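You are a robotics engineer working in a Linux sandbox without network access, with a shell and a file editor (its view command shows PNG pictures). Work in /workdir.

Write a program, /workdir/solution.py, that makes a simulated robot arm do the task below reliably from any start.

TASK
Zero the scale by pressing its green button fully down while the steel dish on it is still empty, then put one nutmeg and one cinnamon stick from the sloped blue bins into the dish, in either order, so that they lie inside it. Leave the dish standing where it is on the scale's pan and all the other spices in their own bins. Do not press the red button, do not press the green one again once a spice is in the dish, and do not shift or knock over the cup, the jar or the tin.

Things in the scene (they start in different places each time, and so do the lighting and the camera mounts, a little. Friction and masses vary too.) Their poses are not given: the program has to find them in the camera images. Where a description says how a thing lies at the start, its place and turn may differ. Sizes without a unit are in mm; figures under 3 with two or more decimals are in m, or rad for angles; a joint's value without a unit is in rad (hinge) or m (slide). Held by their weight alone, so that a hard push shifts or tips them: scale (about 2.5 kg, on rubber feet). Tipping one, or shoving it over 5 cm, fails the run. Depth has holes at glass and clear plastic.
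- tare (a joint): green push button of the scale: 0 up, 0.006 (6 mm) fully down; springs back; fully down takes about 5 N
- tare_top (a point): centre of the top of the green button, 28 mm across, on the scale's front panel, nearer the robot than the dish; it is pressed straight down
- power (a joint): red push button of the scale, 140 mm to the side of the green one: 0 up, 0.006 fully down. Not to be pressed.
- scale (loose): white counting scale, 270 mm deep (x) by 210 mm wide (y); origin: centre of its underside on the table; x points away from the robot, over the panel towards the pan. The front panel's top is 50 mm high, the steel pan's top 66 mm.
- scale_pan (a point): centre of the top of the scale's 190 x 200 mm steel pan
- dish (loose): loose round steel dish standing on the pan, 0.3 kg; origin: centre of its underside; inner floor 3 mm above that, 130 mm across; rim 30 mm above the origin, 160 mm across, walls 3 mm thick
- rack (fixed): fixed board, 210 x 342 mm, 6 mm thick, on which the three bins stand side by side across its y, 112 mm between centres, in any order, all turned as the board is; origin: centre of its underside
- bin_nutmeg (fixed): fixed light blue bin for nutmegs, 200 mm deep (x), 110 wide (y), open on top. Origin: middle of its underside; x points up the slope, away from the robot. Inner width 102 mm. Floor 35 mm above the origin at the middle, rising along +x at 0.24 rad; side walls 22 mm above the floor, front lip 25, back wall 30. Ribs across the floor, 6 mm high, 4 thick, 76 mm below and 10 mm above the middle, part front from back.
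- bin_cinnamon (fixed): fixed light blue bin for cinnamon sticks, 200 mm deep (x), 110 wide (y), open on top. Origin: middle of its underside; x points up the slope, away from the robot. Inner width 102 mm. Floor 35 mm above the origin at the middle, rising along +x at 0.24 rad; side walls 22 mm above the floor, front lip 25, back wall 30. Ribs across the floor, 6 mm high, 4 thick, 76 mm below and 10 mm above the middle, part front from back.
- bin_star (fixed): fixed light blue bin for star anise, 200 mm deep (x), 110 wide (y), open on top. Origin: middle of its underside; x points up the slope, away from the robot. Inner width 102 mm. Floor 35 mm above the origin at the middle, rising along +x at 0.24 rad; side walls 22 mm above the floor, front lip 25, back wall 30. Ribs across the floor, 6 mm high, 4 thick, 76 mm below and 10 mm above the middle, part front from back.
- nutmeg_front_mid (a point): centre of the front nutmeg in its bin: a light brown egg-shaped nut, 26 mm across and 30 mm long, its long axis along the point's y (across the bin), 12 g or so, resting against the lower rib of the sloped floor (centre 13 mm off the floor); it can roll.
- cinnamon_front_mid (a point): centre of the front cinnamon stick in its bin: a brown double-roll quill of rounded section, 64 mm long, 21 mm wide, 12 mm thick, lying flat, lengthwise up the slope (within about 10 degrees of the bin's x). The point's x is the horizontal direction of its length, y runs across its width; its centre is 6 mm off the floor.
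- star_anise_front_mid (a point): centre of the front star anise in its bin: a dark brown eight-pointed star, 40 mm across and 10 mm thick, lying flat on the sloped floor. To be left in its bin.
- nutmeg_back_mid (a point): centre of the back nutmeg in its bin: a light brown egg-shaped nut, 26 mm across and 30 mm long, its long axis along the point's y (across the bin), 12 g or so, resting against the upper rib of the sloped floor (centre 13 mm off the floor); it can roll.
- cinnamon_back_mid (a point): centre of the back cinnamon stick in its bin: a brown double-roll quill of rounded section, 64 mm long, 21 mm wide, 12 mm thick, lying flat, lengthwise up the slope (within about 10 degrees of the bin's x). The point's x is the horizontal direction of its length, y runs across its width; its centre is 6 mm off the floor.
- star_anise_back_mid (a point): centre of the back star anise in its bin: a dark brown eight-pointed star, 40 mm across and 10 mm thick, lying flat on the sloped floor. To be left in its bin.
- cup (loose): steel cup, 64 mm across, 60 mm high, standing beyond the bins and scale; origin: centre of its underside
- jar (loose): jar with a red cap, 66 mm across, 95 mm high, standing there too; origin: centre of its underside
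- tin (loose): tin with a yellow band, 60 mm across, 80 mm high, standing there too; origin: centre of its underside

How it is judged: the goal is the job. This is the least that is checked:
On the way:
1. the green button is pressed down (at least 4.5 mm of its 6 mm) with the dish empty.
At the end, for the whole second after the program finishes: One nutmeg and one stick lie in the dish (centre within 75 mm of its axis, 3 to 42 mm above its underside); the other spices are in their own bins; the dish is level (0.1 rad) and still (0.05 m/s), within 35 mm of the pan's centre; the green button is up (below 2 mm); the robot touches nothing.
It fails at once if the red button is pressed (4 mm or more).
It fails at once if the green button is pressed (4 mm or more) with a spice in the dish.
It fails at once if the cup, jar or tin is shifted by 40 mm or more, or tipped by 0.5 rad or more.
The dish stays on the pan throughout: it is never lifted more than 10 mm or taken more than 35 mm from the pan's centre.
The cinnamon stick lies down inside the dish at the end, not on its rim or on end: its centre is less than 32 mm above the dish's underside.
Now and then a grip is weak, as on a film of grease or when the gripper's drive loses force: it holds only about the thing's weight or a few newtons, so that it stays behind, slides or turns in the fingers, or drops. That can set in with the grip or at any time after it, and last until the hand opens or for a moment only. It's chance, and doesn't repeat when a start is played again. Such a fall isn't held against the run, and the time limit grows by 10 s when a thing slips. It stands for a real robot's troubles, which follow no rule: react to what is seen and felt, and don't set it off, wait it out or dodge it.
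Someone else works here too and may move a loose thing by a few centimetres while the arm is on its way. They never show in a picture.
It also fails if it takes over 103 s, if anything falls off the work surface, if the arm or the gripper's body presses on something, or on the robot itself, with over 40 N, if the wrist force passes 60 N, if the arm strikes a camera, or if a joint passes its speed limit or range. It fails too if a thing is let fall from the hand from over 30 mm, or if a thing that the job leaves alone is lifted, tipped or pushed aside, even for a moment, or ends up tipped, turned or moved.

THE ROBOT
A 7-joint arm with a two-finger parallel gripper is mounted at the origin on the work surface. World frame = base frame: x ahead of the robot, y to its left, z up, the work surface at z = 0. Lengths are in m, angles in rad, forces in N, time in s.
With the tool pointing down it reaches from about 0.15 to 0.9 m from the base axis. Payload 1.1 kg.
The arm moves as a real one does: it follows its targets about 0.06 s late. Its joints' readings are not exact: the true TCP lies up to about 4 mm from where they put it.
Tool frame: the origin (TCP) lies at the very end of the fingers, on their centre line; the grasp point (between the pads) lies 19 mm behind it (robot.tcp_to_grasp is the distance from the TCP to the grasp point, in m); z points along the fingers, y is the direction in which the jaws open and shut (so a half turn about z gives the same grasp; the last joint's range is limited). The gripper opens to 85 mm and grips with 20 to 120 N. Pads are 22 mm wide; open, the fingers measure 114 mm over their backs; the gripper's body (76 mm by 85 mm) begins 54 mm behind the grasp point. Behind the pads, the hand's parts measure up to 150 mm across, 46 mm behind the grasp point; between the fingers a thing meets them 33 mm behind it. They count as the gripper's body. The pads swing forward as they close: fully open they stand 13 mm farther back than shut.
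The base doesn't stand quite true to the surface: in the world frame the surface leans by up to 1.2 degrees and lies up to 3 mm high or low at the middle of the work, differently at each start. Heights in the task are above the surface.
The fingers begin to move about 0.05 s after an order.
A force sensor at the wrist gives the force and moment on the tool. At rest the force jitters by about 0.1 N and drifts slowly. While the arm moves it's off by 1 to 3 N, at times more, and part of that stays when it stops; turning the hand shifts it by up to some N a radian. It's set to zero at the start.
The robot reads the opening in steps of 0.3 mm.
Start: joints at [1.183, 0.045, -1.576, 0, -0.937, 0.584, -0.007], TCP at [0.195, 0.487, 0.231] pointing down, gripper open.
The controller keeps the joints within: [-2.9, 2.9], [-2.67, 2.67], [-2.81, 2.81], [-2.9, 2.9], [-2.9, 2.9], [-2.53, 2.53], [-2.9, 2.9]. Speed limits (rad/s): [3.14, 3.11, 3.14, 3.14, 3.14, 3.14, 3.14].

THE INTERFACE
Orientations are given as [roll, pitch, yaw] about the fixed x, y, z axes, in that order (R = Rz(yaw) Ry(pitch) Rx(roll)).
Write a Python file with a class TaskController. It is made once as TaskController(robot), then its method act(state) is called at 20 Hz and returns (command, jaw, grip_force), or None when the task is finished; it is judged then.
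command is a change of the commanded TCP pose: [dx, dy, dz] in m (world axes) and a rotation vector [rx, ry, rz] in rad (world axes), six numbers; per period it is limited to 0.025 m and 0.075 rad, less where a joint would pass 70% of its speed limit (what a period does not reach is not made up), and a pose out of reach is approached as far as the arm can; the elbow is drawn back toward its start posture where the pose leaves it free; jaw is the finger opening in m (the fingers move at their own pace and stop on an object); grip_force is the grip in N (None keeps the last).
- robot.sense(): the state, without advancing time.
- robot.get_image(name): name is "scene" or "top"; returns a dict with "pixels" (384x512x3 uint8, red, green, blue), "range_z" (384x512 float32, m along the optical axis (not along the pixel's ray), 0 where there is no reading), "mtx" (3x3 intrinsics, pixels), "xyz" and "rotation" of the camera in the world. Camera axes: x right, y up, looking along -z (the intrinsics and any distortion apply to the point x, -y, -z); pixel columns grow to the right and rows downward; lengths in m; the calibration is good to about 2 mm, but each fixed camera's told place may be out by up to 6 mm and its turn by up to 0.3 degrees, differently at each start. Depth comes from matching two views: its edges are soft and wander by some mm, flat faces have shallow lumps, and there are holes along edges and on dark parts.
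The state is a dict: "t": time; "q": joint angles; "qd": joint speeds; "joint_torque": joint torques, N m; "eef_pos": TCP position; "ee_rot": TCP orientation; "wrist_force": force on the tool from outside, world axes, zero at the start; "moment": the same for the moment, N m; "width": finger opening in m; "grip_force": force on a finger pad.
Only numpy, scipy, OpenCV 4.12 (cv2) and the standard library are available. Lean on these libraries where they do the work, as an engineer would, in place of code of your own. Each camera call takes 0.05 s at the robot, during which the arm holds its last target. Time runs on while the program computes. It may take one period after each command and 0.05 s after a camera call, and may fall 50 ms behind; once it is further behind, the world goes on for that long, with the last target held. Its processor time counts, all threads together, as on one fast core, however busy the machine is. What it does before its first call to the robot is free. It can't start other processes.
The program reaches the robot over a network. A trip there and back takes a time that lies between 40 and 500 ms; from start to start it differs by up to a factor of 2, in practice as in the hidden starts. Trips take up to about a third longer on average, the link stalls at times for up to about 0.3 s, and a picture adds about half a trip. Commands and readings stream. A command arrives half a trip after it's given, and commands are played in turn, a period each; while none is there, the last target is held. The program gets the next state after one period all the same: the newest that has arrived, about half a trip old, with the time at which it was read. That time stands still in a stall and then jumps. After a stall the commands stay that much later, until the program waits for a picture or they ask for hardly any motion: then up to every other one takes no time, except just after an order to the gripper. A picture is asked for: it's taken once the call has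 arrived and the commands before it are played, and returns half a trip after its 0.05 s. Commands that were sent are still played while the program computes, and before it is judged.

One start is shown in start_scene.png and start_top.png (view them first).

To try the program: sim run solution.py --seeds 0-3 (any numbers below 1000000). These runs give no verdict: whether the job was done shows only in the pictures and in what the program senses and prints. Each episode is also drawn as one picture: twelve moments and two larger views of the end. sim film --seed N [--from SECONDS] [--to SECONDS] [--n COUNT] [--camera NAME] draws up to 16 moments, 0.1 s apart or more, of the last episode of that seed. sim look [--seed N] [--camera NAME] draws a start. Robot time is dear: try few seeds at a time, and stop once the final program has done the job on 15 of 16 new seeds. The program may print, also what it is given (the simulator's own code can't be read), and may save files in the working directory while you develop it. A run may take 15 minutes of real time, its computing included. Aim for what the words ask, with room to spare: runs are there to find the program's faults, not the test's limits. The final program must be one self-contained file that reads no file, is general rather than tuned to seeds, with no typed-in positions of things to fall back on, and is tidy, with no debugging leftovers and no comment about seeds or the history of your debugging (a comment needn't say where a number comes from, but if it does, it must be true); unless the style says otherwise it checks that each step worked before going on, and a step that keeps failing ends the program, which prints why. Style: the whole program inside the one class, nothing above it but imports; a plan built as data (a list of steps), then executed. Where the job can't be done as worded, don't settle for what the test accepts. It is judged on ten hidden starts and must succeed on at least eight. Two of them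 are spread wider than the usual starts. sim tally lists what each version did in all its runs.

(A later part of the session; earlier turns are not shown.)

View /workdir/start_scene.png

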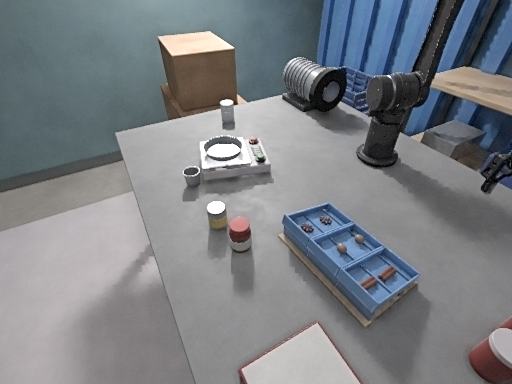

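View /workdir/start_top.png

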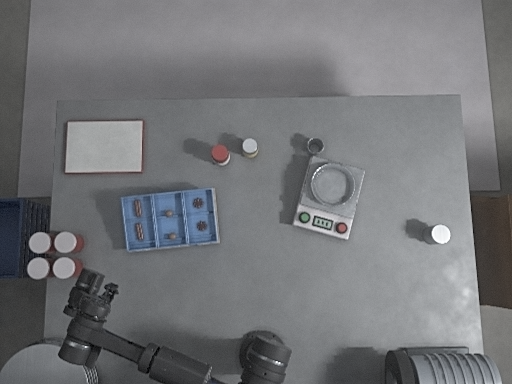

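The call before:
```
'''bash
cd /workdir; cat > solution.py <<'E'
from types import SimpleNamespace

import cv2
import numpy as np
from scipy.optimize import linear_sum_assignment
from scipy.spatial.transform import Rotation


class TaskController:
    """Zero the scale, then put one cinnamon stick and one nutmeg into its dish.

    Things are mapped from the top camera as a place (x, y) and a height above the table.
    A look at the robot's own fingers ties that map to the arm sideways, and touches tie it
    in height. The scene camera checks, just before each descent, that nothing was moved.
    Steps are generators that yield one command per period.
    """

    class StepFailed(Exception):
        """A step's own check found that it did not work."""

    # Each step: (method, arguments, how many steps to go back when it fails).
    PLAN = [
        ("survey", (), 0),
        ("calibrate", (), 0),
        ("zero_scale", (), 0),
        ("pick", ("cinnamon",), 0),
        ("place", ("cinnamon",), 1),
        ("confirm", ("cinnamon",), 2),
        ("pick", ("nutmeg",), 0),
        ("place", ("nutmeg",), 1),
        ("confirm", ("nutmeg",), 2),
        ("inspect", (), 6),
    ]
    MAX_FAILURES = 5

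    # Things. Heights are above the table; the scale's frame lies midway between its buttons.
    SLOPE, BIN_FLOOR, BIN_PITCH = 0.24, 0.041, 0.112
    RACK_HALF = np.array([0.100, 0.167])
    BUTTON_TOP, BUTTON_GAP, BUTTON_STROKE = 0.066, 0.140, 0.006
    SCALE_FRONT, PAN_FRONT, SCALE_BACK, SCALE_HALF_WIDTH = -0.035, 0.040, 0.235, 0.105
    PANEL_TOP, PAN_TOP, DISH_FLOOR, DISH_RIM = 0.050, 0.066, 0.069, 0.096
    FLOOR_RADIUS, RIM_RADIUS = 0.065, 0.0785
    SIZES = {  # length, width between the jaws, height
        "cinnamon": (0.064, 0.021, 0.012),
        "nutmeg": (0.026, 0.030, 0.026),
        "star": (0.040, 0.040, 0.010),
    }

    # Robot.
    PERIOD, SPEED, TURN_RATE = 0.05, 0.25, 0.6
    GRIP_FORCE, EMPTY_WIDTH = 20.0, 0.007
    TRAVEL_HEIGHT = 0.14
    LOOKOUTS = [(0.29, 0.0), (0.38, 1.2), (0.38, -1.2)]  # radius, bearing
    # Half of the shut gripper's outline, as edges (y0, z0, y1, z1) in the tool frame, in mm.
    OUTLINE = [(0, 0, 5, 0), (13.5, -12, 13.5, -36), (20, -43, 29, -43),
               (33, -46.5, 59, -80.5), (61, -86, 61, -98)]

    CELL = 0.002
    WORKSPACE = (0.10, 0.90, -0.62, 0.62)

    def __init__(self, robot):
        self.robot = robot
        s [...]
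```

View /workdir/pics/off.png

```text
0.51s rack [ 0.5685 -0.1352] 0.024 gap 0.1401 dish [ 0.1426 -0.0077] depth [-0.0025  0.0015] scene [-0.0005  0.0095] [0.0028 0.0083] [0.37 0.08] 0
    cinnamon [-31.   -7.4] L64 W28 br0.69 gr-0.073 pk0.40 yaw0.14 [ 4. 12.] (np.float64(8.5), 0.043)
    cinnamon [51.8 -0. ] L62 W26 br0.73 gr-0.068 pk0.36 yaw0.07 [ 1. 13.] (np.float64(11.0), 0.043)
    nutmeg [-57.9  -4.1] L28 W23 br0.92 gr-0.022 pk0.31 yaw-1.58 [-1.  1.] (np.float64(8.4), 0.052)
    nutmeg [25.2  2.1] L27 W23 br0.98 gr-0.019 pk0.31 yaw-1.45 [-1.  1.] (np.float64(9.0), 0.052)
    star [-33.6  -5.9] L32 W28 br0.48 gr-0.091 pk0.35 yaw-1.62 [ 7. 14.] None
    star [49.2  2.1] L30 W28 br0.49 gr-0.093 pk0.35 yaw-1.72 [ 8. 18.] None
0.47s rack [ 0.5684 -0.1351] 0.032 gap 0.1401 dish [ 0.1422 -0.0058] depth [-0.0025 -0.0025] scene [-0.0005  0.0075] [0.0029 0.0084] [0.37 0.08] 0
0.41s rack [0.5769 0.2114] -0.168 gap 0.1396 dish [ 0.1406 -0.006 ] depth [0.0015 0.0015] scene [-0.0125  0.0055] [-0.0081  0.0052] [0.37 0.08] 0
    cinnamon [56.7 -5.9] L65 W28 br0.71 gr-0.100 pk0.42 yaw0.02 [-10.   7.] (np.float64(9.0), 0.043)
    cinnamon [-27.    0.4] L62 W26 br0.71 gr-0.093 pk0.38 yaw0.09 [-8.  7.] (np.float64(11.0), 0.043)
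    nutmeg [26.1 -0.2] L28 W25 br0.93 gr-0.035 pk0.34 yaw1.75 [-13.  -1.] (np.float64(10.3), 0.052)
    nutmeg [-56.9   0.6] L27 W23 br0.93 gr-0.035 pk0.30 yaw1.69 [-15.  -2.] (np.float64(9.9), 0.052)
    star [-32.2  -7.1] L31 W29 br0.51 gr-0.101 pk0.34 yaw1.79 [-6.  7.] None
    star [51.  -6.3] L31 W29 br0.49 gr-0.100 pk0.32 yaw1.47 [-6.  7.] None
0.45s rack [0.5771 0.2116] -0.168 gap 0.1397 dish [ 0.1406 -0.006 ] depth [-0.0005  0.0015] scene [-0.0125  0.0035] [-0.0081  0.005 ] [0.37 0.08] 0
0.40s rack [ 0.5883 -0.0957] 0.178 gap 0.1389 dish [ 0.1369 -0.0006] depth [0.0035 0.0015] scene [ 0.0095 -0.0065] [ 0.0129 -0.0062] [ 0.41 -0.08] 0
    cinnamon [50.4  4.9] L64 W26 br0.75 gr-0.085 pk0.38 yaw0.03 [ 6. -3.] (np.float64(9.8), 0.043)
    cinnamon [-31.6  -4.3] L65 W25 br0.71 gr-0.082 pk0.38 yaw0.09 [13. -2.] (np.float64(9.9), 0.043)
    nutmeg [-62.7   8.3] L29 W25 br1.07 gr-0.016 pk0.32 yaw-1.62 [  7. -15.] (np.float64(6.0), 0.042)
    nutmeg [21.7 -0.1] L27 W24 br1.08 gr-0.015 pk0.31 yaw-1.52 [  8. -14.] (np.float64(10.4), 0.052)
    star [47.8 -2.7] L28 W27 br0.65 gr-0.073 pk0.30 yaw-0.30 [14. -1.] None
    star [-36.1  -6. ] L27 W25 br0.66 gr-0.070 pk0.29 yaw0.54 [14. -1.] None
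0.41s rack [ 0.5883 -0.0957] 0.178 gap 0.1388 dish [ 0.1369 -0.0006] depth [0.0015 0.0015] scene [ 0.0095 -0.0065] [ 0.0129 -0.006 ] [ 0.41 -0.08] 0
0.43s rack [0.5256 0.2523] -0.19 gap 0.1396 dish [ 1.348e-01 -1.000e-04] depth [-0.0005 -0.0005] scene [-0.0085 -0.0005] [-0.0049  0.0022] [ 0.37 -0.2 ] 0
    cinnamon [57.8 -6.5] L67 W29 br0.59 gr-0.107 pk0.43 yaw0.12 [-8.  3.] (np.float64(9.0), 0.043)
    cinnamon [-25.9  -4.7] L66 W29 br0.54 gr-0.109 pk0.44 yaw0.03 [-4.  3.] (np.float64(10.0), 0.043)
    nutmeg [-56.    2.1] L29 W25 br0.86 gr-0.045 pk0.34 yaw1.80 [-11.  -4.] (np.float64(9.0), 0.052)
    nutmeg [27.6  5.4] L28 W24 br0.84 gr-0.043 pk0.33 yaw1.67 [-11.  -4.] (np.float64(8.0), 0.046)
    star [52.6 -5. ] L33 W31 br0.48 gr-0.106 pk0.35 yaw1.78 [-3.  5.] None
    star [-31.6  -4. ] L32 W30 br0.46 gr-0.099 pk0.35 yaw1.61 [-2.  4.] None
0.49s rack [0.5256 0.2515] -0.187 gap 0.1398 dish [ 1.348e-01 -1.000e-04] depth [ 0.0015 -0.0005] scene [-0.0085 -0.0005] [-0.005  0.002] [ 0.37 -0.2 ] 0
0.50s rack [0.5472 0.0953] -0.167 gap 0.1399 dish [0.1364 0.0033] depth [0.0015 0.0015] scene [0.0035 0.0015] [ 0.0057 -0.001 ] [0.37 0.08] 1
    cinnamon [56.5  3.6] L67 W28 br0.69 gr-0.091 pk0.39 yaw0.03 [3. 8.] (np.float64(11.0), 0.043)
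    cinnamon [-27.9   0.4] L64 W28 br0.64 gr-0.097 pk0.41 yaw0.02 [6. 6.] (np.float64(11.0), 0.043)
    nutmeg [-58.   -3.3] L30 W26 br0.92 gr-0.033 pk0.35 yaw1.66 [-0. -4.] (np.float64(9.0), 0.052)
    nutmeg [25.6  6.8] L29 W25 br0.96 gr-0.036 pk0.33 yaw1.75 [ 1. -2.] (np.float64(6.7), 0.046)
    star [-33.1  -3.8] L34 W30 br0.53 gr-0.091 pk0.34 yaw1.63 [9. 7.] None
    star [50.5 -1.5] L31 W29 br0.53 gr-0.098 pk0.34 yaw-1.37 [9. 9.] None
0.40s rack [0.5472 0.0951] -0.166 gap 0.14 dish [0.1364 0.0033] depth [-0.0005 -0.0005] scene [0.0035 0.0015] [ 0.0057 -0.001 ] [0.37 0.08] 0
0.43s rack [ 0.472  -0.1487] -0.089 gap 0.1392 dish [ 0.138  -0.0046] depth [ 0.0035 -0.0025] scene [ 0.0015 -0.0005] [0.0034 0.0017] [0.4  0.12] 0
    cinnamon [48.8 -4.4] L62 W25 br0.89 gr-0.064 pk0.34 yaw-0.04 [3. 1.] (np.float64(10.2), 0.043)
    cinnamon [-34.7  -7.7] L62 W24 br1.01 gr-0.053 pk0.31 yaw-0.02 [9. 0.] (np.float64(9.0), 0.043)
    nutmeg [-64.   -6.2] L26 W24 br1.01 gr-0.019 pk0.32 yaw1.46 [ -1. -10.] (np.float64(7.3), 0.046)
    nutmeg [19.5  3.3] L26 W23 br1.02 gr-0.019 pk0.30 yaw-1.52 [ -1. -10.] (np.float64(9.0), 0.052)
    star [45.4 -4.2] L29 W27 br0.60 gr-0.084 pk0.33 yaw1.00 [8. 1.] None
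    star [-37.2   0.5] L28 W27 br0.61 gr-0.079 pk0.32 yaw-1.63 [9. 2.] None
0.40s rack [ 0.4718 -0.1489] -0.085 gap 0.1392 dish [ 0.1381 -0.0046] depth [ 0.0015 -0.0005] scene [ 0.0015 -0.0005] [0.0032 0.0017] [0.4  0.12] 0
```

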